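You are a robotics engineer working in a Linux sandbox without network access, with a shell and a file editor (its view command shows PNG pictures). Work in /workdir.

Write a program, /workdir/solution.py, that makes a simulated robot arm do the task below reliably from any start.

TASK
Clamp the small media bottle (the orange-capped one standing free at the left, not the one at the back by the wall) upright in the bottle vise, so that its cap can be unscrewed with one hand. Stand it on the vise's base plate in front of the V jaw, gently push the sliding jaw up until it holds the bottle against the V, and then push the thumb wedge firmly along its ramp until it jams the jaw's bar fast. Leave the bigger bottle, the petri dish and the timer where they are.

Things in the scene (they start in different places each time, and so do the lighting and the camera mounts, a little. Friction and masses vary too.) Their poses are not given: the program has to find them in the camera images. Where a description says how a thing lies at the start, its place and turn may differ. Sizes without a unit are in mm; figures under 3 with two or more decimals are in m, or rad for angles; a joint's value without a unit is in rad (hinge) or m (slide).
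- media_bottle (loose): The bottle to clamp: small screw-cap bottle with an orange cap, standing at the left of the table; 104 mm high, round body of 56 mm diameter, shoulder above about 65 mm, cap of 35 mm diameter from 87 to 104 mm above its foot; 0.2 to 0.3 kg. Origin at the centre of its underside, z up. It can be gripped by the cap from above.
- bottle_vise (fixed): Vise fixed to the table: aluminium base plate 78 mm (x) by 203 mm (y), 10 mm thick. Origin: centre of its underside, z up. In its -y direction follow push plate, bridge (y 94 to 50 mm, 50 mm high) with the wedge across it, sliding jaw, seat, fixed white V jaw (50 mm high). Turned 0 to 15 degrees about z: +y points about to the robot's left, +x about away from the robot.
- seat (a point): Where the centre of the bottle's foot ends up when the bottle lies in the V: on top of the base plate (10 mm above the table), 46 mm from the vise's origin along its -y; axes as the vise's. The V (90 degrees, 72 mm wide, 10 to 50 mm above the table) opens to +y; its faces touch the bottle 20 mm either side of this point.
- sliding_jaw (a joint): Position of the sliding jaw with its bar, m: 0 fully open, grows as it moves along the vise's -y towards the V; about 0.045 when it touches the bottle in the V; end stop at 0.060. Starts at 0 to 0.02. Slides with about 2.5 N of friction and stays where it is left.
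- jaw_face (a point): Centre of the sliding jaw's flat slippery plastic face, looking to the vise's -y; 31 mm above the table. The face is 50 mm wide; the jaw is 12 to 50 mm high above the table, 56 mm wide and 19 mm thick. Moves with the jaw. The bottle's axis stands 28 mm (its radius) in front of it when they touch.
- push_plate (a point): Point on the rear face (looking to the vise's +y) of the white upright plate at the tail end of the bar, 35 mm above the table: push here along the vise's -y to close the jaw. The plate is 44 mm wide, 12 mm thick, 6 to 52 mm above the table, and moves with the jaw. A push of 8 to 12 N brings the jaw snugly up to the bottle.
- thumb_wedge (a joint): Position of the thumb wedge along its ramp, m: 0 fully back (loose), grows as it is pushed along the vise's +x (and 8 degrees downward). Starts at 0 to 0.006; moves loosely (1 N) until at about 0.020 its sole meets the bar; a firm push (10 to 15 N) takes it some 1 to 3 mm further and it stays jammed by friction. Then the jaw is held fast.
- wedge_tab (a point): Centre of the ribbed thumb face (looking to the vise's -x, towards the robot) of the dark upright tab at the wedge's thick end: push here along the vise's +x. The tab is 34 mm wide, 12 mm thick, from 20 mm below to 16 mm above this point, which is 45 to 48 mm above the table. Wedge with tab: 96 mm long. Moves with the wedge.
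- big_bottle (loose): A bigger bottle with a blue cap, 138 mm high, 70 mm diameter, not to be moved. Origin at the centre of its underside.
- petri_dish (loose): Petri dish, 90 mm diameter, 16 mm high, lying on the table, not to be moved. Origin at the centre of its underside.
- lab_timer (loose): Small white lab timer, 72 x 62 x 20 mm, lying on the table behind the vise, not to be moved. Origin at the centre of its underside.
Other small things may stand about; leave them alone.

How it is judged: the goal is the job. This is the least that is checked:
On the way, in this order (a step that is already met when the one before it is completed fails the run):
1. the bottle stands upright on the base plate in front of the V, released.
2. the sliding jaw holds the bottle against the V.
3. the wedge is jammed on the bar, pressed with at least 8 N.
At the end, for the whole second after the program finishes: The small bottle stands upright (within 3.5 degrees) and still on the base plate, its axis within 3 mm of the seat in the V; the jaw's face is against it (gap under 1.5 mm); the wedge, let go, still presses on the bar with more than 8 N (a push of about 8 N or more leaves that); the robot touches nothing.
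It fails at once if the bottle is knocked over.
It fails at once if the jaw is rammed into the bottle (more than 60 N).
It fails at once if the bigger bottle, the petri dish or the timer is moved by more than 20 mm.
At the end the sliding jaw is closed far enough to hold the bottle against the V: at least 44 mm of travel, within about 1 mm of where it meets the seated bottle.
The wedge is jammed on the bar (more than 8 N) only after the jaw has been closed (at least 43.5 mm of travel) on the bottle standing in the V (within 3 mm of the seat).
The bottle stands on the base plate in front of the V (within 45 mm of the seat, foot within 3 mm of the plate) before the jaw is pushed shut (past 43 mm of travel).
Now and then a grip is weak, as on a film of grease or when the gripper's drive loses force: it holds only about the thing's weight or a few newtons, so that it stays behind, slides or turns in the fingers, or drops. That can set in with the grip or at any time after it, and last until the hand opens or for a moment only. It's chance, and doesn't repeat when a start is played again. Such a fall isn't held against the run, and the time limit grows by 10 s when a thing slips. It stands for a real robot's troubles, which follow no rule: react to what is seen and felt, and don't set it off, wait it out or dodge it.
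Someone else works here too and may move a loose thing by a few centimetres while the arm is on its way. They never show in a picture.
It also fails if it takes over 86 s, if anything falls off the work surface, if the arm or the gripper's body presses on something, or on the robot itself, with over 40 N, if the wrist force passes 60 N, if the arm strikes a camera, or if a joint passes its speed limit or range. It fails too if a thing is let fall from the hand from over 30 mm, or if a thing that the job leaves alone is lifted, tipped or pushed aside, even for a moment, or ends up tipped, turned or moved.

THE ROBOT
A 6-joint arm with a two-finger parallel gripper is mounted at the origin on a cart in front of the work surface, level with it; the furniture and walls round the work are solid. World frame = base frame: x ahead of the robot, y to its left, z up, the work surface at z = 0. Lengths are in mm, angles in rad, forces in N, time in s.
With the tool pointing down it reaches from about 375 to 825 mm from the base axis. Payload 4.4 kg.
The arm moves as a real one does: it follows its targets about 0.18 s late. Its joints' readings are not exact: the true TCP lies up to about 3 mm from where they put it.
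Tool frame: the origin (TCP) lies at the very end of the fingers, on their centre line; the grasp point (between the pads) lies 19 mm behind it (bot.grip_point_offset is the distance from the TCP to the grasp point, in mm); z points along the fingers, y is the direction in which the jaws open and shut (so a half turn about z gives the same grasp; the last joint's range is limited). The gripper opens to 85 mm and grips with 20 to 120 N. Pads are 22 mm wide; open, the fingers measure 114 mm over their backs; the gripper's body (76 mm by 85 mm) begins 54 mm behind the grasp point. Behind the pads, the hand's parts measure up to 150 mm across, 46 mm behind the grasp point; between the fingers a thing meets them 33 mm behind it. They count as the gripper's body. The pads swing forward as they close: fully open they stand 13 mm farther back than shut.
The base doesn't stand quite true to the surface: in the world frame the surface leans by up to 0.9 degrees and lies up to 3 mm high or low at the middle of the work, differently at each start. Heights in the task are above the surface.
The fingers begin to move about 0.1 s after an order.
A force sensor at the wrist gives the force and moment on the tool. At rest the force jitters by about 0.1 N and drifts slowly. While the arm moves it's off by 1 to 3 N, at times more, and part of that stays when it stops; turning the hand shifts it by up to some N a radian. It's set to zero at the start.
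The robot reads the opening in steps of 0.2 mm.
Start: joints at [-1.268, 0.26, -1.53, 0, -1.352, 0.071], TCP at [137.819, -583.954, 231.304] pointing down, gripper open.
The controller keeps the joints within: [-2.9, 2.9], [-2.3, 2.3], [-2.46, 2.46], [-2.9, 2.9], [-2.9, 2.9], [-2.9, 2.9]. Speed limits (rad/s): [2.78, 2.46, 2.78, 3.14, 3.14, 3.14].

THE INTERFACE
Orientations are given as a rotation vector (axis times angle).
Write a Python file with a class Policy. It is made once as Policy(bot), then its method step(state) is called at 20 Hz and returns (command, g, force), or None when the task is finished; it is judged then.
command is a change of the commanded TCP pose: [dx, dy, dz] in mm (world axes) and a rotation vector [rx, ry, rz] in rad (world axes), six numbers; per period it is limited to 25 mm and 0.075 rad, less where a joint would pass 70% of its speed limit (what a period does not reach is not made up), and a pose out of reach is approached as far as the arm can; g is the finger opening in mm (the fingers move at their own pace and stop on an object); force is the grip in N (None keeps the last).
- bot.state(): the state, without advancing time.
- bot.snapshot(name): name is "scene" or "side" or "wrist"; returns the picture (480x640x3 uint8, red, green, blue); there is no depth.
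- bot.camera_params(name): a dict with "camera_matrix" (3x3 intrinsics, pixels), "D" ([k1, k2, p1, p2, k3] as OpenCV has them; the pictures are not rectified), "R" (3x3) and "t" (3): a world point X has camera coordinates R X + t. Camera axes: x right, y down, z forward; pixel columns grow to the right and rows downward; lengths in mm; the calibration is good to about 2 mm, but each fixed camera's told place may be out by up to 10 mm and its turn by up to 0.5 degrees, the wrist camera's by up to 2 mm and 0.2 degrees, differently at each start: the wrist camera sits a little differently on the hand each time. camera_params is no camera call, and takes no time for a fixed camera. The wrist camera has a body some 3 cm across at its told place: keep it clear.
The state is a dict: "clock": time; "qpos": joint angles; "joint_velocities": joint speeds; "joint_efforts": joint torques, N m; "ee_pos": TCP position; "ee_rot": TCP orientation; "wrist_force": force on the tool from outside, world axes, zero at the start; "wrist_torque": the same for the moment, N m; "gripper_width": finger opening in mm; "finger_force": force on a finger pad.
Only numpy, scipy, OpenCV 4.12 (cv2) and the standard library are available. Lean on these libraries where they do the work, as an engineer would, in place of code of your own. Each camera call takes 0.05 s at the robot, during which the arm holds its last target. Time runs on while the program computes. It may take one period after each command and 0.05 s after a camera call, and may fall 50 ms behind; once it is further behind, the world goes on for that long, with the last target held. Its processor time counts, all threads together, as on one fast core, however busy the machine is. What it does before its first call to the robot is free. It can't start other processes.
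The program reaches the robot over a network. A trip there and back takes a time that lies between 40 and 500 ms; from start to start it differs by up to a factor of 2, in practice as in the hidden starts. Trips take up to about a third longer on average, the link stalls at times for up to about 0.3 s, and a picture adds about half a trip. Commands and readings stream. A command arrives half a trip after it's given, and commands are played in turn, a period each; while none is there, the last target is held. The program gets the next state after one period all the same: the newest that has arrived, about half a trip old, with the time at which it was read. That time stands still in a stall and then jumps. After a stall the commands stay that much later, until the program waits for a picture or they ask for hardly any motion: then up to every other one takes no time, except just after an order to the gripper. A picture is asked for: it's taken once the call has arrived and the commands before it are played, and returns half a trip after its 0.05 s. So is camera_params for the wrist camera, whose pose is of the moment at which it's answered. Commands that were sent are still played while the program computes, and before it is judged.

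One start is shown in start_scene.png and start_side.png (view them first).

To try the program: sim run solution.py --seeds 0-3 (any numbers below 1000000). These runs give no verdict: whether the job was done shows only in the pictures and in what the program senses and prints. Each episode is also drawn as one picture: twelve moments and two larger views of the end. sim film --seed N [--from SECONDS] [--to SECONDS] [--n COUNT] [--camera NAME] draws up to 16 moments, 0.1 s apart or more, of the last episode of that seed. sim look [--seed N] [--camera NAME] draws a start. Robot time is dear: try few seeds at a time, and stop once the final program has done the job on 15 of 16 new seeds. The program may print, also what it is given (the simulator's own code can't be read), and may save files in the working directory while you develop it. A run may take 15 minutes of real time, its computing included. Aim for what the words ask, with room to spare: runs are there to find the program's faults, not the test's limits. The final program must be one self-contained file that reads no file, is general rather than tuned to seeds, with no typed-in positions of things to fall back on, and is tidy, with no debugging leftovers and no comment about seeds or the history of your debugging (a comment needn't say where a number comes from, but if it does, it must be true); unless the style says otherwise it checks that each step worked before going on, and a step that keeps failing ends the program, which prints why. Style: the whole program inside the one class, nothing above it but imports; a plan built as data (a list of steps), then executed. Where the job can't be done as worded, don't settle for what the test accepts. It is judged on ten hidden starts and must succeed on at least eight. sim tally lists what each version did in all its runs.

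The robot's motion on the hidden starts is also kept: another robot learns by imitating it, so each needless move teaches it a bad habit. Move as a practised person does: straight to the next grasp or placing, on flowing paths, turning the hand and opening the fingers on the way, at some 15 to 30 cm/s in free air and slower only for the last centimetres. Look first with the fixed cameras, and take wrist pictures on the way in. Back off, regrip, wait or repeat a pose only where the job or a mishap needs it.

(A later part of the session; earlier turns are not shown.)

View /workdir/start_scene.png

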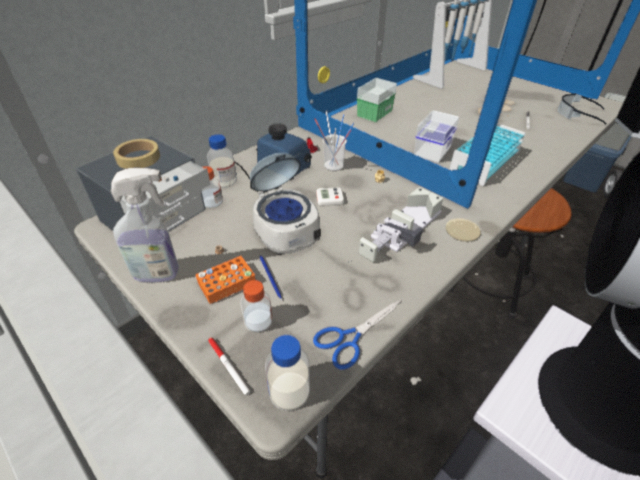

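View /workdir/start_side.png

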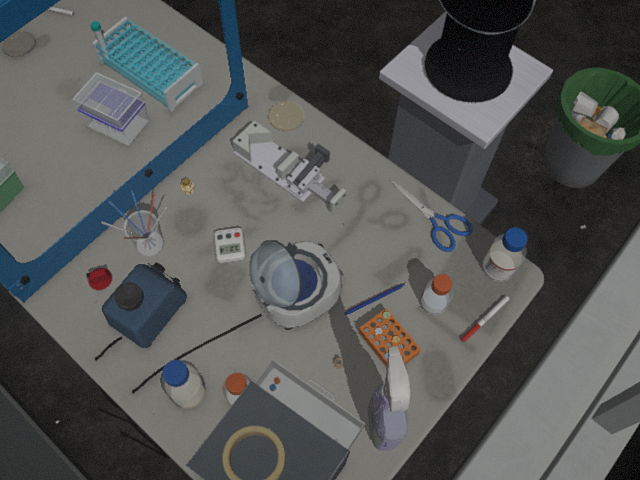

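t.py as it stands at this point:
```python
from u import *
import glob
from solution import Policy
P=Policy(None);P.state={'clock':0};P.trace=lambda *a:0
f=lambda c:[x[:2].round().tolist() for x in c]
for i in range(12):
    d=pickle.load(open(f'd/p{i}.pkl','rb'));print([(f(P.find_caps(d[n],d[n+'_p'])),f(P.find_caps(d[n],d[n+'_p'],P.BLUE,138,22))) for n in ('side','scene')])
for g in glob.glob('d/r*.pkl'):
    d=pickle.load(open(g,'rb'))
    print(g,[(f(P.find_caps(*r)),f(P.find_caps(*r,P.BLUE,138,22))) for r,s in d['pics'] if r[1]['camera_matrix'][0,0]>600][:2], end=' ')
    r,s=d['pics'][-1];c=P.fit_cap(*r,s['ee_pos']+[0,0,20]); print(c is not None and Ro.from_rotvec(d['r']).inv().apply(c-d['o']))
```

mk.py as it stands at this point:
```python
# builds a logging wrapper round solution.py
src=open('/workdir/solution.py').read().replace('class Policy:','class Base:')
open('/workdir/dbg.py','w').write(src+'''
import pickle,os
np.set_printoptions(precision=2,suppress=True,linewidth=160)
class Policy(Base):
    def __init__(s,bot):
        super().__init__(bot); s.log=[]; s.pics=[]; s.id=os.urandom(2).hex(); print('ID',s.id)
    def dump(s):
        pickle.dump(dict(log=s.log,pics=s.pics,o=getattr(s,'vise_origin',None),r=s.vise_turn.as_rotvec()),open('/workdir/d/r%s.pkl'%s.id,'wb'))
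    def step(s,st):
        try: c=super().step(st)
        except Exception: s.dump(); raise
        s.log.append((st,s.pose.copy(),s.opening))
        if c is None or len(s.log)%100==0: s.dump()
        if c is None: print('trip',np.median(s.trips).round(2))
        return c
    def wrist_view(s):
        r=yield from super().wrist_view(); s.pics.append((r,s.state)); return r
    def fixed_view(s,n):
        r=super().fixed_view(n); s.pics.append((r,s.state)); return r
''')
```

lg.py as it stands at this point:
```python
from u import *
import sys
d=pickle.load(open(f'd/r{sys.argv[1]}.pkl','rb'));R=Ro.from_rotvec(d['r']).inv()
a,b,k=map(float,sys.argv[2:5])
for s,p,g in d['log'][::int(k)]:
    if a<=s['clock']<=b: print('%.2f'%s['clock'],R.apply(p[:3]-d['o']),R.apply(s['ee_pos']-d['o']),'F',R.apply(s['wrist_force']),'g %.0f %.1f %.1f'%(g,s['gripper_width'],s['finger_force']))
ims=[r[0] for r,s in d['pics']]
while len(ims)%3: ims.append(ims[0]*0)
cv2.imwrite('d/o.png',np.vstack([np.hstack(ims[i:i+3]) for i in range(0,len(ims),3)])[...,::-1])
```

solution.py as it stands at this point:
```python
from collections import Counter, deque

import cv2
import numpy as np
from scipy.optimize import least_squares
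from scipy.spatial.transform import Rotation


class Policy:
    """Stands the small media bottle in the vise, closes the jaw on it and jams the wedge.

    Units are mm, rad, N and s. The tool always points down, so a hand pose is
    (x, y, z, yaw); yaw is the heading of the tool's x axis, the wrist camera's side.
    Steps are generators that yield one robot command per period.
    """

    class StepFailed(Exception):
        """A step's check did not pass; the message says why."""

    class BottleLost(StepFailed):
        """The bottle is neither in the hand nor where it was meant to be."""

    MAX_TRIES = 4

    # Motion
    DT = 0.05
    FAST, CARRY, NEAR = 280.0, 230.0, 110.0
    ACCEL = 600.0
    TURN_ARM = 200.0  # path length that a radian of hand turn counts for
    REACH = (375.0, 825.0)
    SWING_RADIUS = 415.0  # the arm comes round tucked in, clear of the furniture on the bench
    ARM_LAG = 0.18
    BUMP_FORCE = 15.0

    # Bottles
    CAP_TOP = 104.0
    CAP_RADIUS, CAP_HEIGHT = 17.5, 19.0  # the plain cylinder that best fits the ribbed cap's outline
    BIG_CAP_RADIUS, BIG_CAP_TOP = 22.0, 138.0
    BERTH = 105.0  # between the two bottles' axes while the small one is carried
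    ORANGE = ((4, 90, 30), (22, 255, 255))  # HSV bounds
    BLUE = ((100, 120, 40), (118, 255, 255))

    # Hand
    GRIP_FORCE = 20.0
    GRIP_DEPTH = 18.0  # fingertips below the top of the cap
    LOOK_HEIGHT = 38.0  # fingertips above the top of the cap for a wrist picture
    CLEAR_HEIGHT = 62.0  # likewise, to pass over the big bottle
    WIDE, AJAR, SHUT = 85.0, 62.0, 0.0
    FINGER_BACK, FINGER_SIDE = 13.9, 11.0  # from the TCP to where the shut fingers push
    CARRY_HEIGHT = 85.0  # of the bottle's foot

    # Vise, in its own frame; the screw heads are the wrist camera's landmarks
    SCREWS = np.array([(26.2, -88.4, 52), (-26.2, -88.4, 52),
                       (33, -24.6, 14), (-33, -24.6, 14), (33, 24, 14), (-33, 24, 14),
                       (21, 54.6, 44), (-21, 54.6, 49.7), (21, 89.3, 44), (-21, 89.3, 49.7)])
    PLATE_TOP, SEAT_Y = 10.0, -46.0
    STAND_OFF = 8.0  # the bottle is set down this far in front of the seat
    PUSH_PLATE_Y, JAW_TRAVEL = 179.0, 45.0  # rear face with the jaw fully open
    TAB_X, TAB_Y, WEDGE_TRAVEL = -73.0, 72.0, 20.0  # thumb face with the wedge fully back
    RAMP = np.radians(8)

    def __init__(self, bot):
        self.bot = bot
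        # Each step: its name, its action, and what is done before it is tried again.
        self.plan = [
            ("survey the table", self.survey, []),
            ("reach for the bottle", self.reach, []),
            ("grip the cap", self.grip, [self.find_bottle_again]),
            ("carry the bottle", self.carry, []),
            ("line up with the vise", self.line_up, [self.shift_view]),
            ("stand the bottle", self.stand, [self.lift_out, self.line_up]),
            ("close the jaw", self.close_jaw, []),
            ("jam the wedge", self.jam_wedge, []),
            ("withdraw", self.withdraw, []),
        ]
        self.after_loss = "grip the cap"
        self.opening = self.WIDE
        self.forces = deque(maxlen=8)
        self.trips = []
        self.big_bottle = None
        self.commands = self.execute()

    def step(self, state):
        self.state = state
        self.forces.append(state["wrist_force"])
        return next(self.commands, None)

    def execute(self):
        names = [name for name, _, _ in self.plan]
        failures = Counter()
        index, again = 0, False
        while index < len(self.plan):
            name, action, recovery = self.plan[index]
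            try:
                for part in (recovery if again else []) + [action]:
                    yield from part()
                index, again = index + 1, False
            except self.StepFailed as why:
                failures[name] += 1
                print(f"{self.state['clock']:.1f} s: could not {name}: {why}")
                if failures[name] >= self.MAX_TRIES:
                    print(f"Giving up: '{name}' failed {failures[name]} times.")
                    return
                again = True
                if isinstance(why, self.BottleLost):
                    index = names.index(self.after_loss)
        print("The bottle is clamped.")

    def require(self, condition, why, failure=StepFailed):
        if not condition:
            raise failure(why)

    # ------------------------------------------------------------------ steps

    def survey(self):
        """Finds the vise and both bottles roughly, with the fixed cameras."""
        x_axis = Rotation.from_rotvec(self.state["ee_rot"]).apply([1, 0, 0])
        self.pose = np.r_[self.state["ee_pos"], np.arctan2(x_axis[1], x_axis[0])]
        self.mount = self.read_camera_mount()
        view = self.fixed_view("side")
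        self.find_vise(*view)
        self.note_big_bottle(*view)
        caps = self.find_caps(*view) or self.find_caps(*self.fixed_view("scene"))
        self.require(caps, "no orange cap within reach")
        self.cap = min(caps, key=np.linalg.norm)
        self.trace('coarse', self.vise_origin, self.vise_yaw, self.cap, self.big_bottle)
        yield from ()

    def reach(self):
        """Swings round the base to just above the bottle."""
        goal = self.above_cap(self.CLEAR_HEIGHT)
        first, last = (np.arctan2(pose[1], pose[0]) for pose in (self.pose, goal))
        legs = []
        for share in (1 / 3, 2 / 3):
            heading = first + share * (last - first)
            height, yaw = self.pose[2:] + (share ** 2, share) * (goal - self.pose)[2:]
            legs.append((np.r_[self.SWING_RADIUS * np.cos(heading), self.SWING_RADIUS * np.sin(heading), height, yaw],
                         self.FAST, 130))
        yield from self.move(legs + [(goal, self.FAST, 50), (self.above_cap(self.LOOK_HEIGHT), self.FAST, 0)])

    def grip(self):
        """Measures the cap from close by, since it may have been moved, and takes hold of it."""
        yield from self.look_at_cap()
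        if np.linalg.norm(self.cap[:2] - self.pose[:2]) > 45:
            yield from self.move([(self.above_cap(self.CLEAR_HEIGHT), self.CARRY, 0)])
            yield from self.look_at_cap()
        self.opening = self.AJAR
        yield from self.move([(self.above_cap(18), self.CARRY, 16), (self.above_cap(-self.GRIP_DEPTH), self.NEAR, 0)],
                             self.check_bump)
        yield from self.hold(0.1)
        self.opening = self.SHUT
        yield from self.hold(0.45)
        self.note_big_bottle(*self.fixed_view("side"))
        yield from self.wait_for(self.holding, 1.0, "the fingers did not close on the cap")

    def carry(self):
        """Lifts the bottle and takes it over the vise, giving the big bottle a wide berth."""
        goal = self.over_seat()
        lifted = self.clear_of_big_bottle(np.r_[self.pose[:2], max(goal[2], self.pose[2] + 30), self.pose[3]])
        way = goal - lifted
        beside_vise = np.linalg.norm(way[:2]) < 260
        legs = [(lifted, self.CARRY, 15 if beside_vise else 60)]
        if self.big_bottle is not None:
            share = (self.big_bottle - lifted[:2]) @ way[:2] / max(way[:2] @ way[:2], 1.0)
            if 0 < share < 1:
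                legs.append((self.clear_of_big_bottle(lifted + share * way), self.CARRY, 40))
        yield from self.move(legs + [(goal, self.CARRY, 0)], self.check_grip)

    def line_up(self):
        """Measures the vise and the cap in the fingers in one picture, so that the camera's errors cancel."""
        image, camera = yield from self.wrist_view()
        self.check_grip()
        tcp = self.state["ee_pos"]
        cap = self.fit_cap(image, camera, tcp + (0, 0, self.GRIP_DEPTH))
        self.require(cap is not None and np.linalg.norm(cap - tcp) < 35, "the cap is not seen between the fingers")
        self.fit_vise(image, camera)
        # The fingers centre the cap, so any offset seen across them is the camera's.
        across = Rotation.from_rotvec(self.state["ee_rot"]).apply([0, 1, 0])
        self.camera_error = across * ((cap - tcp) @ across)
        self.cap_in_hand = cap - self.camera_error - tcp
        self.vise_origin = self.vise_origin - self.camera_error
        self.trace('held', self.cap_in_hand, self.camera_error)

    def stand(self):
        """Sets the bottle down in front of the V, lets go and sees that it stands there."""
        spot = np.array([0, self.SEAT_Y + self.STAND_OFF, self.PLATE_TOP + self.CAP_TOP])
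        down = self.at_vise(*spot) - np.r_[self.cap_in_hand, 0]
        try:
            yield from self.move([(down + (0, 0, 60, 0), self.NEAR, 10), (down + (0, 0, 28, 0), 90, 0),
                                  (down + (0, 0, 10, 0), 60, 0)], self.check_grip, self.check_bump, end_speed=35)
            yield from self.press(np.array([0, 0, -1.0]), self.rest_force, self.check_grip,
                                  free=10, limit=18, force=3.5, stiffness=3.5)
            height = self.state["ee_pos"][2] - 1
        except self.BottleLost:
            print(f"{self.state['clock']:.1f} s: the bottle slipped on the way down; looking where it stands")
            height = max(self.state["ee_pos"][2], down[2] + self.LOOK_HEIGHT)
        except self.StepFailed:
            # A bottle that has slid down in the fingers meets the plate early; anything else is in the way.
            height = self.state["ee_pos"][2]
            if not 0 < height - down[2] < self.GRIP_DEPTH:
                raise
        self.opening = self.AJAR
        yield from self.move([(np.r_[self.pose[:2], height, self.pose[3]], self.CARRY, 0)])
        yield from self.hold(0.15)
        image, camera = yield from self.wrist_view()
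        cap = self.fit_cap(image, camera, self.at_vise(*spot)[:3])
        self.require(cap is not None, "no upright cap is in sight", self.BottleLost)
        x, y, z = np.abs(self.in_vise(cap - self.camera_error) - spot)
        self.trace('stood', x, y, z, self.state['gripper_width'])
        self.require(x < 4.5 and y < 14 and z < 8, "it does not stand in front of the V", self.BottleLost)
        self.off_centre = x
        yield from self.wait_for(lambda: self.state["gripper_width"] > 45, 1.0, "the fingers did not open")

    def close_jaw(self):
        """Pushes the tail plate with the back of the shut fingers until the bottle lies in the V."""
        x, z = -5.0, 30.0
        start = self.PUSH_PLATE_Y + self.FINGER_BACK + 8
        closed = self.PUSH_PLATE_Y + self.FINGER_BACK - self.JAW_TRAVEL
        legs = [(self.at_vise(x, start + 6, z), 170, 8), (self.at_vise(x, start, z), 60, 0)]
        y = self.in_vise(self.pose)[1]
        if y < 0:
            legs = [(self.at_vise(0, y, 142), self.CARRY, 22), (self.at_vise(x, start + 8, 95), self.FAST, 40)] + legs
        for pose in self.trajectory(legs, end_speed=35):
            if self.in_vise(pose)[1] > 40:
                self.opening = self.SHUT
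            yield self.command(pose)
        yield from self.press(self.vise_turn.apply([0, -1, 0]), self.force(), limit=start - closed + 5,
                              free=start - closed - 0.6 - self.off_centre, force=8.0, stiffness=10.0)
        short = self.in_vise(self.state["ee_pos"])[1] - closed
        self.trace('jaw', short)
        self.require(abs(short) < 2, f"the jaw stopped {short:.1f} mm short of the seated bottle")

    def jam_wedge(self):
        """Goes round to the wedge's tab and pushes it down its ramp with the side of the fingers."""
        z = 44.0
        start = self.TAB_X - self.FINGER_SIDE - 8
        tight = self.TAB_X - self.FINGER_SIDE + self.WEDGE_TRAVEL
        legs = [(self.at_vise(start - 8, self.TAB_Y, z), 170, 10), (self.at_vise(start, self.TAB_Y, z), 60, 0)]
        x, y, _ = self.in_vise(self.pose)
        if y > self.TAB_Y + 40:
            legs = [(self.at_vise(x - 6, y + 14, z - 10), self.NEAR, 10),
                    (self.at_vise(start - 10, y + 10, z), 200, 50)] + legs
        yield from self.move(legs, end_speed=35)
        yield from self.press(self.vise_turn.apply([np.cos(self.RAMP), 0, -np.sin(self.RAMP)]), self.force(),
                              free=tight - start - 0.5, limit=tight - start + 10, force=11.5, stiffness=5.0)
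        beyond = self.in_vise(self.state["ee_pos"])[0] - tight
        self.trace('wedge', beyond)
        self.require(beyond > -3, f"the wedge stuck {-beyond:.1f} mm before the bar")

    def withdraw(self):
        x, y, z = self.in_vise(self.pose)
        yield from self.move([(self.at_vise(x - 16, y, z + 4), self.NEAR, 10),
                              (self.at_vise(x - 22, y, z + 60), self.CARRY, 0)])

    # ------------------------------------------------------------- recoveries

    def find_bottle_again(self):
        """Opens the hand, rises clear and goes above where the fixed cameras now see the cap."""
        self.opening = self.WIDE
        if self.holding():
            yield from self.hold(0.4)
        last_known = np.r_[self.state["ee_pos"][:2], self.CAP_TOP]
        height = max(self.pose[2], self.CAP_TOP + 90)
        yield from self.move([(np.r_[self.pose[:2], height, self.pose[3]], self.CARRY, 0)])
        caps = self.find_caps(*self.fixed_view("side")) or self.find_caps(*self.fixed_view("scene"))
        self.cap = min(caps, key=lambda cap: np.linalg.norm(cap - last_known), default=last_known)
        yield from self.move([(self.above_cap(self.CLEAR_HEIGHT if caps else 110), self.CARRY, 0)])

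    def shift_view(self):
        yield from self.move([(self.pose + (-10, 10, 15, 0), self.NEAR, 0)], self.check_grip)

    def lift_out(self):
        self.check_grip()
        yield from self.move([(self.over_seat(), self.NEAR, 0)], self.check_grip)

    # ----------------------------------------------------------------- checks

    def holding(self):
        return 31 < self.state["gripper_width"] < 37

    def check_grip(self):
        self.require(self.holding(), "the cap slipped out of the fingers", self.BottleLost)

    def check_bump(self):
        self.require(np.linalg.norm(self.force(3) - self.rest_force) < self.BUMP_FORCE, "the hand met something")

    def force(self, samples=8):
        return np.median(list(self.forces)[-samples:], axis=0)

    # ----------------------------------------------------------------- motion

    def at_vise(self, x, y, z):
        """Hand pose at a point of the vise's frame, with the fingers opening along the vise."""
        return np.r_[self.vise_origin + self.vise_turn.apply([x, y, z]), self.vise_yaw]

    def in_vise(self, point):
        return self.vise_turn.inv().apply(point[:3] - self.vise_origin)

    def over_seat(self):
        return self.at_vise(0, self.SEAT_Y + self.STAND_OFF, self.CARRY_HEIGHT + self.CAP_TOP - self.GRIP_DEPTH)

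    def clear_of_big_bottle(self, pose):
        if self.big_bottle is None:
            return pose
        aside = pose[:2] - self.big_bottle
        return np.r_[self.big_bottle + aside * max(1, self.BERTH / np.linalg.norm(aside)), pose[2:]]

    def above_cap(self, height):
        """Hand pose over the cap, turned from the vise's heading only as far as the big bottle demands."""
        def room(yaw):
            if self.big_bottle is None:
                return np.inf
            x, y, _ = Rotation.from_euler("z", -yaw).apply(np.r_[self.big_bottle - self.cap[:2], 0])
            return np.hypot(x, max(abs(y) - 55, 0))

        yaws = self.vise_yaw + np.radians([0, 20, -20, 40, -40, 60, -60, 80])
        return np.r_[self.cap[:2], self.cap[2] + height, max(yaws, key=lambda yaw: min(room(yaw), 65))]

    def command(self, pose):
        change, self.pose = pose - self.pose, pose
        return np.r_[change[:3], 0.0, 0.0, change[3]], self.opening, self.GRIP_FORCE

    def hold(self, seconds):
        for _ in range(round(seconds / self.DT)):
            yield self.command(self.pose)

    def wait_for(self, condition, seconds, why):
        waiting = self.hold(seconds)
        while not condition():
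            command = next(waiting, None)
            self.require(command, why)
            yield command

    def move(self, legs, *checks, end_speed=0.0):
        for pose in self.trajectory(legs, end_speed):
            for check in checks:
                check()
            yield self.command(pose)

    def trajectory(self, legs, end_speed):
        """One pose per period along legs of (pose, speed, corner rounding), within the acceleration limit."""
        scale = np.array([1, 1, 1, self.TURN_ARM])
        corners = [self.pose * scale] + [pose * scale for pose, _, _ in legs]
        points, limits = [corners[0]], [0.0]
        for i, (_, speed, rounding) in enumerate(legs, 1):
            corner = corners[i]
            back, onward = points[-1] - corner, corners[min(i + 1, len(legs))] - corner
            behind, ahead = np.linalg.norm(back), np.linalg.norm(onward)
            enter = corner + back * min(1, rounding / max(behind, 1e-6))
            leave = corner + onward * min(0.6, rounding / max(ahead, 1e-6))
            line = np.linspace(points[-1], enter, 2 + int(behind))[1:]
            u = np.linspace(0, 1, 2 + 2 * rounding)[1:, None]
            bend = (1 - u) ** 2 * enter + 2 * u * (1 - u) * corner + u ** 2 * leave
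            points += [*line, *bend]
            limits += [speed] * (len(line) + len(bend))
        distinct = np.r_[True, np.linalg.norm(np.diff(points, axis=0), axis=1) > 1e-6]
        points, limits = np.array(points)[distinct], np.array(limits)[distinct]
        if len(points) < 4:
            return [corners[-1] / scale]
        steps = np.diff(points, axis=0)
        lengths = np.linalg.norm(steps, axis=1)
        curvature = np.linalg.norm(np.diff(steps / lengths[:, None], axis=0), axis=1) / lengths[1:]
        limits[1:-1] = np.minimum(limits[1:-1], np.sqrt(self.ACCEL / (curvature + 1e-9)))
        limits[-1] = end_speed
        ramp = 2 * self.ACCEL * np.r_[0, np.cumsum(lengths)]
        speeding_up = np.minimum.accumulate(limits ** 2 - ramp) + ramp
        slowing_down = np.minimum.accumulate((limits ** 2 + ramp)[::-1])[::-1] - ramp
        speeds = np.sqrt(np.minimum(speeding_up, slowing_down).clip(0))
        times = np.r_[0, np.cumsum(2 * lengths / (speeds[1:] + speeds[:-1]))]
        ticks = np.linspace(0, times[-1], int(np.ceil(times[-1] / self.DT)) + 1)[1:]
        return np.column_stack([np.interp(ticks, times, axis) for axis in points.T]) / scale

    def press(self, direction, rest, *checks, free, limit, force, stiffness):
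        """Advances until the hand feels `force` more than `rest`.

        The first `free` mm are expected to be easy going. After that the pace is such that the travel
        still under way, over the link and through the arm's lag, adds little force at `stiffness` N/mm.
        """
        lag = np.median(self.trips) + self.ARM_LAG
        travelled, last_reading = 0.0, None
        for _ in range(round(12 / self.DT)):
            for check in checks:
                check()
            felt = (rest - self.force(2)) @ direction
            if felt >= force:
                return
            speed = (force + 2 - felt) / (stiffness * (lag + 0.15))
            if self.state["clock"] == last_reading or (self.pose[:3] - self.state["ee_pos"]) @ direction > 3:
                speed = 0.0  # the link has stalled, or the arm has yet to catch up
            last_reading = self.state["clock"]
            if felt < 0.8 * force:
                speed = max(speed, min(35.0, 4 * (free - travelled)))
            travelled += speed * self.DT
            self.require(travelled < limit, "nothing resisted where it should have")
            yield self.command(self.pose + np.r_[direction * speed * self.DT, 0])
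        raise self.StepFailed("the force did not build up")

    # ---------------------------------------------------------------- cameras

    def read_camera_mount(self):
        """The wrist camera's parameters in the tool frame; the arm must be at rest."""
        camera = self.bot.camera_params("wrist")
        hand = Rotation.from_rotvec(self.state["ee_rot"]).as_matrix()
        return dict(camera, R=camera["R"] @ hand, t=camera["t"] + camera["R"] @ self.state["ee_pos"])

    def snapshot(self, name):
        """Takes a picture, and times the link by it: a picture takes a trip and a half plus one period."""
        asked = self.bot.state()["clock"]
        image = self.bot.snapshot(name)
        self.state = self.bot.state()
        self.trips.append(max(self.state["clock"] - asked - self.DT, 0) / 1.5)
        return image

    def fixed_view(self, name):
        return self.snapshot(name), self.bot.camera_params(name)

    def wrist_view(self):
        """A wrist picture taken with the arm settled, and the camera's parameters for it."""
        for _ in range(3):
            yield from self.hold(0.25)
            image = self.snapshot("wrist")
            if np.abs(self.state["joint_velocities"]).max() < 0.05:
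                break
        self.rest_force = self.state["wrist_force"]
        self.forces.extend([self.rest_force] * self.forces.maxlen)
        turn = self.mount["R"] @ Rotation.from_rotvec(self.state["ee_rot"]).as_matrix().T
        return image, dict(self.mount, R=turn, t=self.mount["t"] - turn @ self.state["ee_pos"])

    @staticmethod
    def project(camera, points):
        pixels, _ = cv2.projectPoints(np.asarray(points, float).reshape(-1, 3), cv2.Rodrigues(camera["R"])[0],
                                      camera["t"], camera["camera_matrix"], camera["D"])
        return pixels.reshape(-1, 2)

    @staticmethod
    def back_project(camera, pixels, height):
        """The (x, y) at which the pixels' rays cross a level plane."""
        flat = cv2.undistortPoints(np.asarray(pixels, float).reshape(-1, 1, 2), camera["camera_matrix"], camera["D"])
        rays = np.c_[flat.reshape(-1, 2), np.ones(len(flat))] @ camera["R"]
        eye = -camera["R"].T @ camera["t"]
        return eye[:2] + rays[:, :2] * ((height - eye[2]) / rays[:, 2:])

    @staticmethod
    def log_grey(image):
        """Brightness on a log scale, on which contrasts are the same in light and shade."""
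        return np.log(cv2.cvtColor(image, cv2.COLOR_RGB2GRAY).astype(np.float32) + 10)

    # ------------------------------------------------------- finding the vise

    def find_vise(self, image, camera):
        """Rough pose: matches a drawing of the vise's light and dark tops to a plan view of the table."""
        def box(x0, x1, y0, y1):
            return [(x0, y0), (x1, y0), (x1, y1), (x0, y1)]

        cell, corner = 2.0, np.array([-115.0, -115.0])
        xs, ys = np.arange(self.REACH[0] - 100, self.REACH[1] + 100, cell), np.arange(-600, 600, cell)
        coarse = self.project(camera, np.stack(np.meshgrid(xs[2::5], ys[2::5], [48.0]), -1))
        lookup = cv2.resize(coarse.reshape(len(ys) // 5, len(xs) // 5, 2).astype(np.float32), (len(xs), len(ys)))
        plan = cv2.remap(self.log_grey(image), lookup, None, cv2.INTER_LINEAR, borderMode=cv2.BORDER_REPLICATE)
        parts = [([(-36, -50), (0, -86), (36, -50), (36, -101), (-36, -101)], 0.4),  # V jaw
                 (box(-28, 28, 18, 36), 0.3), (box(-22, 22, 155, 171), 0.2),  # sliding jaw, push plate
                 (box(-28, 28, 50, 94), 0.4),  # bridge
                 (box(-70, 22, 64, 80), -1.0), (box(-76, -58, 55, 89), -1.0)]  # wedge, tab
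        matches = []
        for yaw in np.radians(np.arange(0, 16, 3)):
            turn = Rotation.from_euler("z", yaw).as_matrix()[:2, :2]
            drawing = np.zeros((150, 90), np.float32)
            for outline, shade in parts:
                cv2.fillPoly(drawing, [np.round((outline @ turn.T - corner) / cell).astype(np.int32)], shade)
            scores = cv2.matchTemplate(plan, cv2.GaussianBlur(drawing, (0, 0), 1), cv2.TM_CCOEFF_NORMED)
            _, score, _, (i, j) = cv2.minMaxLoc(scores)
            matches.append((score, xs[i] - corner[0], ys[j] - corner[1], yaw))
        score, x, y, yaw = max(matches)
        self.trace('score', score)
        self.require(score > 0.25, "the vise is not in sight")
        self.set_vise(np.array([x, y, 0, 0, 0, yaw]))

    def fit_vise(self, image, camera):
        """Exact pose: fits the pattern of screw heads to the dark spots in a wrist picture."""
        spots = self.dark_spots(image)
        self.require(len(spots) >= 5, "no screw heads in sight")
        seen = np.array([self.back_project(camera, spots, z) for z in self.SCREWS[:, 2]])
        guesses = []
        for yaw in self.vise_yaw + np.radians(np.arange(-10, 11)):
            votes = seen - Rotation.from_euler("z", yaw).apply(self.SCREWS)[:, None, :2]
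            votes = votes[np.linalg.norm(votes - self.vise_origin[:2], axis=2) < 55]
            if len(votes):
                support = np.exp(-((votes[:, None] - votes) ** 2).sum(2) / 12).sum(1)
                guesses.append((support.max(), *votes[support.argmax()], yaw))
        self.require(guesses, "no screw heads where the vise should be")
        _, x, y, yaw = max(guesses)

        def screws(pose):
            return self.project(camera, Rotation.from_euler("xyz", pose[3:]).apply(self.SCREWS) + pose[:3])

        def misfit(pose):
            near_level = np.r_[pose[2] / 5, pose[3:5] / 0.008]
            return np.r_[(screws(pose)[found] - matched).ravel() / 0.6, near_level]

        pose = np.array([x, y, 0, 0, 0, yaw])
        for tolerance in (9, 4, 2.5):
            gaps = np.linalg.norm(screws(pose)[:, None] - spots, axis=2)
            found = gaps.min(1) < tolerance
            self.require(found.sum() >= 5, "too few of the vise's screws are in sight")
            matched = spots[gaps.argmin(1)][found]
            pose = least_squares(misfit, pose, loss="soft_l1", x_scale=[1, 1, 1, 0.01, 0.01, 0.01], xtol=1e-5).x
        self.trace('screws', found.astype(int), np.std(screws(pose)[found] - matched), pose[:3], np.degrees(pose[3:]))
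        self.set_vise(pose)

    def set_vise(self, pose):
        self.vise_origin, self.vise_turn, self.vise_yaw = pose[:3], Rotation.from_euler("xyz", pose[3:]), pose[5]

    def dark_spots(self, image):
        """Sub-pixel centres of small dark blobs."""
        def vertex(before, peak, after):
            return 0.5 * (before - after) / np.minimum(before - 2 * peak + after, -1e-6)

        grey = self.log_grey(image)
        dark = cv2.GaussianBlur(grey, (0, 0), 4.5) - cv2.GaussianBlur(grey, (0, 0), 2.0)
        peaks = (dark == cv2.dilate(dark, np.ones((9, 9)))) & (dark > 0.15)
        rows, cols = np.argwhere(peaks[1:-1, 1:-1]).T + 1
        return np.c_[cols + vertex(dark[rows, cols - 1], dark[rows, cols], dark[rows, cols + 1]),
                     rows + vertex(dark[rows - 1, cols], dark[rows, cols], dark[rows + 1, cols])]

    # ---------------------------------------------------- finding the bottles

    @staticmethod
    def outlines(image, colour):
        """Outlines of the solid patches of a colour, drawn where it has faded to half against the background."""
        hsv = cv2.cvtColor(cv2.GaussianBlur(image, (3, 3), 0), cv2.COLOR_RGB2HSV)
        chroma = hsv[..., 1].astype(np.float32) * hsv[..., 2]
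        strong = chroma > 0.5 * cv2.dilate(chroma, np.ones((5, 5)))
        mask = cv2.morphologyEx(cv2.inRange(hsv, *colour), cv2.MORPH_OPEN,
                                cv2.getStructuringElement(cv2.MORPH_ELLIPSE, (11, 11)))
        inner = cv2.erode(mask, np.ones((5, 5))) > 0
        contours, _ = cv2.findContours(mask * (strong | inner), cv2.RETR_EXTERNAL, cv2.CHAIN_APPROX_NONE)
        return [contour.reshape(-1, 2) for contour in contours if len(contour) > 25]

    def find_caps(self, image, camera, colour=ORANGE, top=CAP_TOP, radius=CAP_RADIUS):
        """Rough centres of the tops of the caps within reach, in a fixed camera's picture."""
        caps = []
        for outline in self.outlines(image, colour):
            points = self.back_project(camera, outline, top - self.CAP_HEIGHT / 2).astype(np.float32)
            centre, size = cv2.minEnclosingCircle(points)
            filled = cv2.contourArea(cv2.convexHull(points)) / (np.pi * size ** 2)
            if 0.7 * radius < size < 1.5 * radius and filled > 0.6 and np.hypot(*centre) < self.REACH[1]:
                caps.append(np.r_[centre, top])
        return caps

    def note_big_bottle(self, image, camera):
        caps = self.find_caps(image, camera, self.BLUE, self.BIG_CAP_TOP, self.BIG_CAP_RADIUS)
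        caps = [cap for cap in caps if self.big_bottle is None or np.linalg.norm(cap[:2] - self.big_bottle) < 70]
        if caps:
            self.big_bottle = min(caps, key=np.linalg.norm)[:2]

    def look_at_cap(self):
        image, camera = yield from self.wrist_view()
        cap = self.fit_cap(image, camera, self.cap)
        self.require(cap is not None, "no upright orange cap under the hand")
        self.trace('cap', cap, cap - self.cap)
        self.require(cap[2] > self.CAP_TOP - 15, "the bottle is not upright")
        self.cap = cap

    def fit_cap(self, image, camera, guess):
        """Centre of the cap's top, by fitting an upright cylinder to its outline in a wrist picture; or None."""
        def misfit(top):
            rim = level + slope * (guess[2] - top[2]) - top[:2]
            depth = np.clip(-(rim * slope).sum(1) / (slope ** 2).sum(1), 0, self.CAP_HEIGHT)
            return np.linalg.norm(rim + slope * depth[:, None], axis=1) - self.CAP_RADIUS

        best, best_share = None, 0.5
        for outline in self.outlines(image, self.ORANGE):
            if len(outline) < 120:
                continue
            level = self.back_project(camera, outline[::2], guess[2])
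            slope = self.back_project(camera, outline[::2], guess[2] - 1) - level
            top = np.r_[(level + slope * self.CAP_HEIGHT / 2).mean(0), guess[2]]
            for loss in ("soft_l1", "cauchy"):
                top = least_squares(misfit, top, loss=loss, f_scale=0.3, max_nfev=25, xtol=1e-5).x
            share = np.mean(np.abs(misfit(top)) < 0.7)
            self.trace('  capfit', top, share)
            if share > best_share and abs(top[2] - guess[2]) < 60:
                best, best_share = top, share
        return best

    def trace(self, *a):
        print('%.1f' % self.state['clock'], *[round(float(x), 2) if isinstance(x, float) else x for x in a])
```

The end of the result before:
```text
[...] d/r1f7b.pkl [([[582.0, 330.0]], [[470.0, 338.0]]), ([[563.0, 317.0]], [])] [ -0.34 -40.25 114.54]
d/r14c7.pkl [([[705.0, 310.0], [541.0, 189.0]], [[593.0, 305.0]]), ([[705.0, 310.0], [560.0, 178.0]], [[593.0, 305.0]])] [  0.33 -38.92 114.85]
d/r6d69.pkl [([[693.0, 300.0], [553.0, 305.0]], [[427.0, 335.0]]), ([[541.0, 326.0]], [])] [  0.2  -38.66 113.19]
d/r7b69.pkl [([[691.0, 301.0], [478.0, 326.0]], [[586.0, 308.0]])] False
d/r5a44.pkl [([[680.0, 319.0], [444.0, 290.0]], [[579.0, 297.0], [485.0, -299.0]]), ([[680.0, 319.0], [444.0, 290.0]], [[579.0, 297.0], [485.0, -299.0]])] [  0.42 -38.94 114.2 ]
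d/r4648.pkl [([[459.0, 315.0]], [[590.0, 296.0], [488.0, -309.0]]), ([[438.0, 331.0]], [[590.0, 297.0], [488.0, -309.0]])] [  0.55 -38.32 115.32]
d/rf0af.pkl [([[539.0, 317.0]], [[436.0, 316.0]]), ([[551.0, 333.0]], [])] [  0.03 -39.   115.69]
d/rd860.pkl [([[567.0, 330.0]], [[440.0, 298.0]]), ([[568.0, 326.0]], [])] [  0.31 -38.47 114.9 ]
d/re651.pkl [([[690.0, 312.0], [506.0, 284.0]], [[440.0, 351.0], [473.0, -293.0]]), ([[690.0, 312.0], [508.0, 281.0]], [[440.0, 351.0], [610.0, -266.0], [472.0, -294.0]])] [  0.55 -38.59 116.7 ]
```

```bash
cd /workdir; python3 - <<'E'
s=open('solution.py').read()
def R(a,b):
    global s
    assert s.count(a)==1,a
    s=s.replace(a,b)
def B(a,b,new):
    global s
    i,j=s.index(a),s.index(b);s=s[:i]+new+s[j:]
B('    def outlines','    def find_caps','''    def outlines(image, colour):
        """Outlines of the solid patches of a colour, drawn where it has faded to half against the background."""
        hsv = cv2.cvtColor(cv2.GaussianBlur(image, (3, 3), 0), cv2.COLOR_RGB2HSV)
        mask = cv2.inRange(hsv, *colour)
        solid = cv2.morphologyEx(mask, cv2.MORPH_OPEN, cv2.getStructuringElement(cv2.MORPH_ELLIPSE, (11, 11)))
        chroma = hsv[..., 1].astype(np.float32) * hsv[..., 2]
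        strong = chroma > 0.5 * cv2.dilate(chroma, np.ones((5, 5)))
        inner = cv2.erode(solid, np.ones((5, 5))) > 0
        contours, _ = cv2.findContours(solid * (strong | inner), cv2.RETR_EXTERNAL, cv2.CHAIN_APPROX_NONE)
        # A patch that is only a small piece of some larger thing of that colour is no cap.
        _, labels, stats, _ = cv2.connectedComponentsWithStats(mask)
        return [contour[:, 0] for contour in contours
                if cv2.contourArea(contour) > 0.35 * stats[labels[contour[0, 0, 1], contour[0, 0, 0]], cv2.CC_STAT_AREA]]

''')
B('    def note_big_bottle','    def look_at_cap','''    def note_big_bottle(self, image, camera):
        """Keeps the place of the blue cap that stands near the small bottle, if one is in sight."""
        caps = self.find_caps(image, camera, self.BLUE, self.BIG_CAP_TOP, self.BIG_CAP_RADIUS)
        cap = self.nearest(caps, self.cap, 250)
        if cap is not None:
            self.big_bottle = cap[:2]

    def align_side_camera(self):
        """Corrects the side camera, and what it found, by where it sees the cap that the hand is on."""
        image, camera = self.fixed_view("side")
        self.note_big_bottle(image, camera)
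        seen = self.nearest(self.find_caps(image, camera), self.cap, 45)
        if seen is not None:
            error = np.r_[(self.cap - seen)[:2], 0]
            self.camera_shift["side"] += error
            self.vise_origin = self.vise_origin + error
            if self.big_bottle is not None:
                self.big_bottle = self.big_bottle + error[:2]

    @staticmethod
    def nearest(caps, point, within):
        caps = [cap for cap in caps if np.linalg.norm((cap - point)[:2]) < within]
        return min(caps, key=lambda cap: np.linalg.norm((cap - point)[:2]), default=None)

''')
R('''        self.note_big_bottle(*self.fixed_view("side"))
''','''        self.align_side_camera()
''')
R('''        self.note_big_bottle(*view)
''','')
R('''        self.cap = min(caps, key=np.linalg.norm)
''','''        self.cap = min(caps, key=np.linalg.norm)
        self.note_big_bottle(*view)
''')
R('''        return self.snapshot(name), self.bot.camera_params(name)
''','''        image, camera = self.snapshot(name), self.bot.camera_params(name)
        return image, dict(camera, t=camera["t"] - camera["R"] @ self.camera_shift[name])
''')
R('''        self.trips = []
''','''        self.trips = []
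        self.camera_shift = {"side": np.zeros(3), "scene": np.zeros(3)}
''')
R('''        self.cap = min(caps, key=lambda cap: np.linalg.norm(cap - last_known), default=last_known)
''','''        self.cap = self.nearest(caps, last_known, np.inf) if caps else last_known
''')
open('solution.py','w').write(s)
E
python3 t.py
cat > inj.py <<'E'
import sys
s=open('dbg.py').read()
s+='''
Dbg=Policy
class Policy(Dbg):
    n=0
    def step(s,st):
        c=super().step(st)
        if c is None: return c
        p=s.in_vise(s.pose)
        if s.n==0 and s.opening==0 and s.holding() and (%s): s.n=1; print('INJECT',st['clock'],p)
        if 0<s.n<=%d: s.n+=1; return c[0],%s,c[2]
        return c
'''%(sys.argv[2],int(sys.argv[3]),sys.argv[4])
open(sys.argv[1],'w').write(s)
E
python3 mk.py; python3 inj.py i1.py "230<p[1]<300" 3 40;python3 inj.py i2.py "p[1]<0 and p[2]<122" 3 40
sim run i1.py --seeds 25 | grep -v capfit;sim run i2.py --seeds 26 | grep -v capfit
```

```text
[([[478.0, 326.0]], [[586.0, 308.0]]), ([[480.0, 331.0]], [[584.0, 315.0]])]
[([[381.0, 359.0]], [[577.0, 314.0]]), ([[388.0, 351.0]], [[582.0, 304.0]])]
[([[541.0, 189.0]], [[593.0, 305.0]]), ([[515.0, 194.0]], [[569.0, 305.0]])]
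[([[553.0, 305.0]], [[427.0, 335.0]]), ([], [[419.0, 340.0]])]
[([[444.0, 290.0]], [[579.0, 297.0]]), ([[453.0, 290.0]], [[589.0, 299.0]])]
[([[462.0, 329.0]], [[559.0, 302.0]]), ([[469.0, 332.0]], [[565.0, 305.0]])]
[([[561.0, 314.0]], [[427.0, 333.0]]), ([], [[433.0, 323.0]])]
[([[507.0, 183.0]], [[422.0, 331.0]]), ([[502.0, 186.0]], [[422.0, 331.0]])]
[([[539.0, 317.0]], [[436.0, 315.0]]), ([], [[454.0, 325.0]])]
[([[582.0, 330.0]], [[471.0, 338.0]]), ([], [[460.0, 335.0]])]
[([[567.0, 332.0]], [[434.0, 339.0]]), ([], [[445.0, 330.0]])]
[([[489.0, 187.0]], [[582.0, 309.0]]), ([[469.0, 193.0]], [[562.0, 314.0]])]
d/ra994.pkl [([[507.0, 183.0]], [[422.0, 331.0]]), ([[511.0, 183.0]], [[422.0, 331.0]])] [  1.08 -38.33 114.65]
d/r1c97.pkl [([[490.0, 327.0]], [[398.0, 312.0]]), ([[478.0, 295.0]], [])] [  0.2  -37.82 113.91]
d/r0fb0.pkl [([[567.0, 332.0]], [[434.0, 339.0]]), ([[568.0, 334.0]], [])] [  0.08 -38.25 114.94]
d/ra0c9.pkl [([[462.0, 329.0]], [[559.0, 303.0]]), ([[466.0, 330.0]], [[559.0, 303.0]])] [  0.34 -38.97 114.48]
d/r9458.pkl [([[561.0, 314.0]], [[427.0, 334.0]]), ([[560.0, 314.0]], [])] [  0.19 -39.75 114.38]
d/r6531.pkl [([[476.0, 312.0]], [[572.0, 292.0]]), ([[479.0, 310.0]], [[571.0, 293.0]])] [  0.22 -38.62 114.92]
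d/rfa45.pkl [([[491.0, 291.0]], [[583.0, 304.0]]), ([[492.0, 291.0]], [[584.0, 305.0]])] [  0.39 -38.44 114.5 ]
d/rd86d.pkl [([[522.0, 317.0]], [[432.0, 295.0]]), ([[543.0, 333.0]], [])] [ -0.02 -38.56 116.67]
d/r0b68.pkl [([[404.0, 327.0]], [[536.0, 324.0]]), ([[378.0, 344.0]], [[536.0, 324.0]])] [  0.45 -39.35 114.14]
d/r1f7b.pkl [([[582.0, 330.0]], [[470.0, 338.0]]), ([[563.0, 317.0]], [])] [ -0.34 -40.25 114.54]
d/r14c7.pkl [([[541.0, 189.0]], [[593.0, 305.0]]), ([[560.0, 178.0]], [[593.0, 305.0]])] [  0.33 -38.92 114.85]
d/r6d69.pkl [([[553.0, 305.0]], [[427.0, 335.0]]), ([[541.0, 326.0]], [])] [  0.2  -38.66 113.19]
d/r7b69.pkl [([[478.0, 326.0]], [[586.0, 308.0]])] False
d/r5a44.pkl [([[444.0, 290.0]], [[579.0, 297.0]]), ([[444.0, 290.0]], [[579.0, 297.0]])] [  0.42 -38.94 114.2 ]
d/r4648.pkl [([[459.0, 315.0]], [[590.0, 296.0]]), ([[438.0, 331.0]], [[590.0, 297.0]])] [  0.55 -38.32 115.32]
d/rf0af.pkl [([[539.0, 317.0]], [[436.0, 316.0]]), ([[551.0, 333.0]], [])] [  0.03 -39.   115.69]
d/rd860.pkl [([[567.0, 330.0]], [[440.0, 298.0]]), ([[568.0, 326.0]], [])] [  0.31 -38.47 114.9 ]
d/re651.pkl [([[506.0, 284.0]], [[440.0, 351.0]]), ([[508.0, 281.0]], [[440.0, 351.0]])] [  0.55 -38.59 116.7 ]
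seed 25: ran (17.23 s)
  peaks (forces smoothed over 0.04 s; joint_speed as a share of its limit): {'wrist_N': 3.85, 'joint_speed': 0.24}
  printed:
    ID 1136
    0.4 score 0.54
    0.4 coarse [536. -71.   0.] 0.1 [505.92 283.97 104.  ] [440.27 351.26]
    5.2 cap [506.04 273.19 105.09] [  0.12 -10.79   1.09]
    INJECT 7.4417 [ 12.09 299.9  170.29]
    7.8 s: could not carry the bottle: the cap slipped out of the fingers
    10.3 s: could not grip the cap: no upright orange cap under the hand
    12.1 s: could not grip the cap: no upright orange cap under the hand
    14.0 s: could not grip the cap: no upright orange cap under the hand
    15.8 s: could not grip the cap: no upright orange cap under the hand
    Giving up: 'grip the cap' failed 4 times.
    trip 0.2
seed 25 drawn, picture: /workdir/pics/film_33_25.png
1 run
seed 26: stopped at 11.94 s: the force at the wrist passed 60 N (11.94 s, 0.11 s of it while the program computed)
  peaks (forces smoothed over 0.04 s; joint_speed as a share of its limit): {'wrist_N': 62.32, 'joint_speed': 0.24}
  printed:
    ID d002
    0.5 score 0.48
    0.5 coarse [ 600. -127.    0.] 0.16 [491.24 291.23 104.  ] [583.24 304.26]
    5.3 cap [480.44 290.39  99.69] [-10.8   -0.84  -4.31]
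    10.7 screws [1 1 1 0 1 0 1 1 1 1] 0.55 [ 588.56 -129.26   -1.44] [ 0.    0.34 10.04]
    10.7 held [ 1.77  0.26 21.42] [ 0.04 -0.24 -0.  ]
    INJECT 11.35 [ -1.82 -37.95 119.54]
    11.8 s: the bottle slipped on the way down; looking where it stands
seed 26 drawn, picture: /workdir/pics/film_34_26.png
1 run
```

```bash
cd /workdir; python3 lg.py 1136 7.3 8.2 2; sim film --seed 25 --from 7.4 --to 8.9 --n 12 --camera scene
```

View /workdir/d/o.png

```text
7.35 [ 12.44 319.23 165.19] [  4.27 349.12  98.08] F [-1.24  0.23 -3.81] g 0 34.3 21.3
7.44 [ 12.09 299.9  170.29] [  6.08 347.75 113.69] F [-0.78  0.04 -3.33] g 0 34.3 21.3
7.55 [ 11.33 277.49 171.  ] [ 10.9  344.04 136.58] F [ 0.53  1.24 -1.76] g 0 34.3 21.3
7.65 [ 10.52 255.07 171.  ] [ 13.18 335.48 154.06] F [ 0.9   0.77 -2.72] g 0 34.3 21.3
7.75 [  9.72 232.64 171.  ] [ 15.29 322.56 166.63] F [-0.82 -0.3  -2.6 ] g 0 34.3 21.3
7.85 [  9.72 232.64 173.87] [ 18.94 305.96 176.12] F [-0.43  0.53  0.44] g 85 40.0 0.0
7.95 [  9.72 232.64 182.5 ] [ 19.06 284.64 179.02] F [ 0.64 -0.26  1.15] g 85 34.1 0.0
8.05 [  9.72 232.64 191.12] [ 16.91 261.47 178.55] F [ 0.92 -0.51  1.17] g 85 19.2 0.0
8.15 [  9.72 232.64 194.  ] [ 15.2  241.49 178.45] F [ 0.5  -1.4   0.33] g 85 17.7 0.0
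picture: /workdir/pics/part_1_25.png
```

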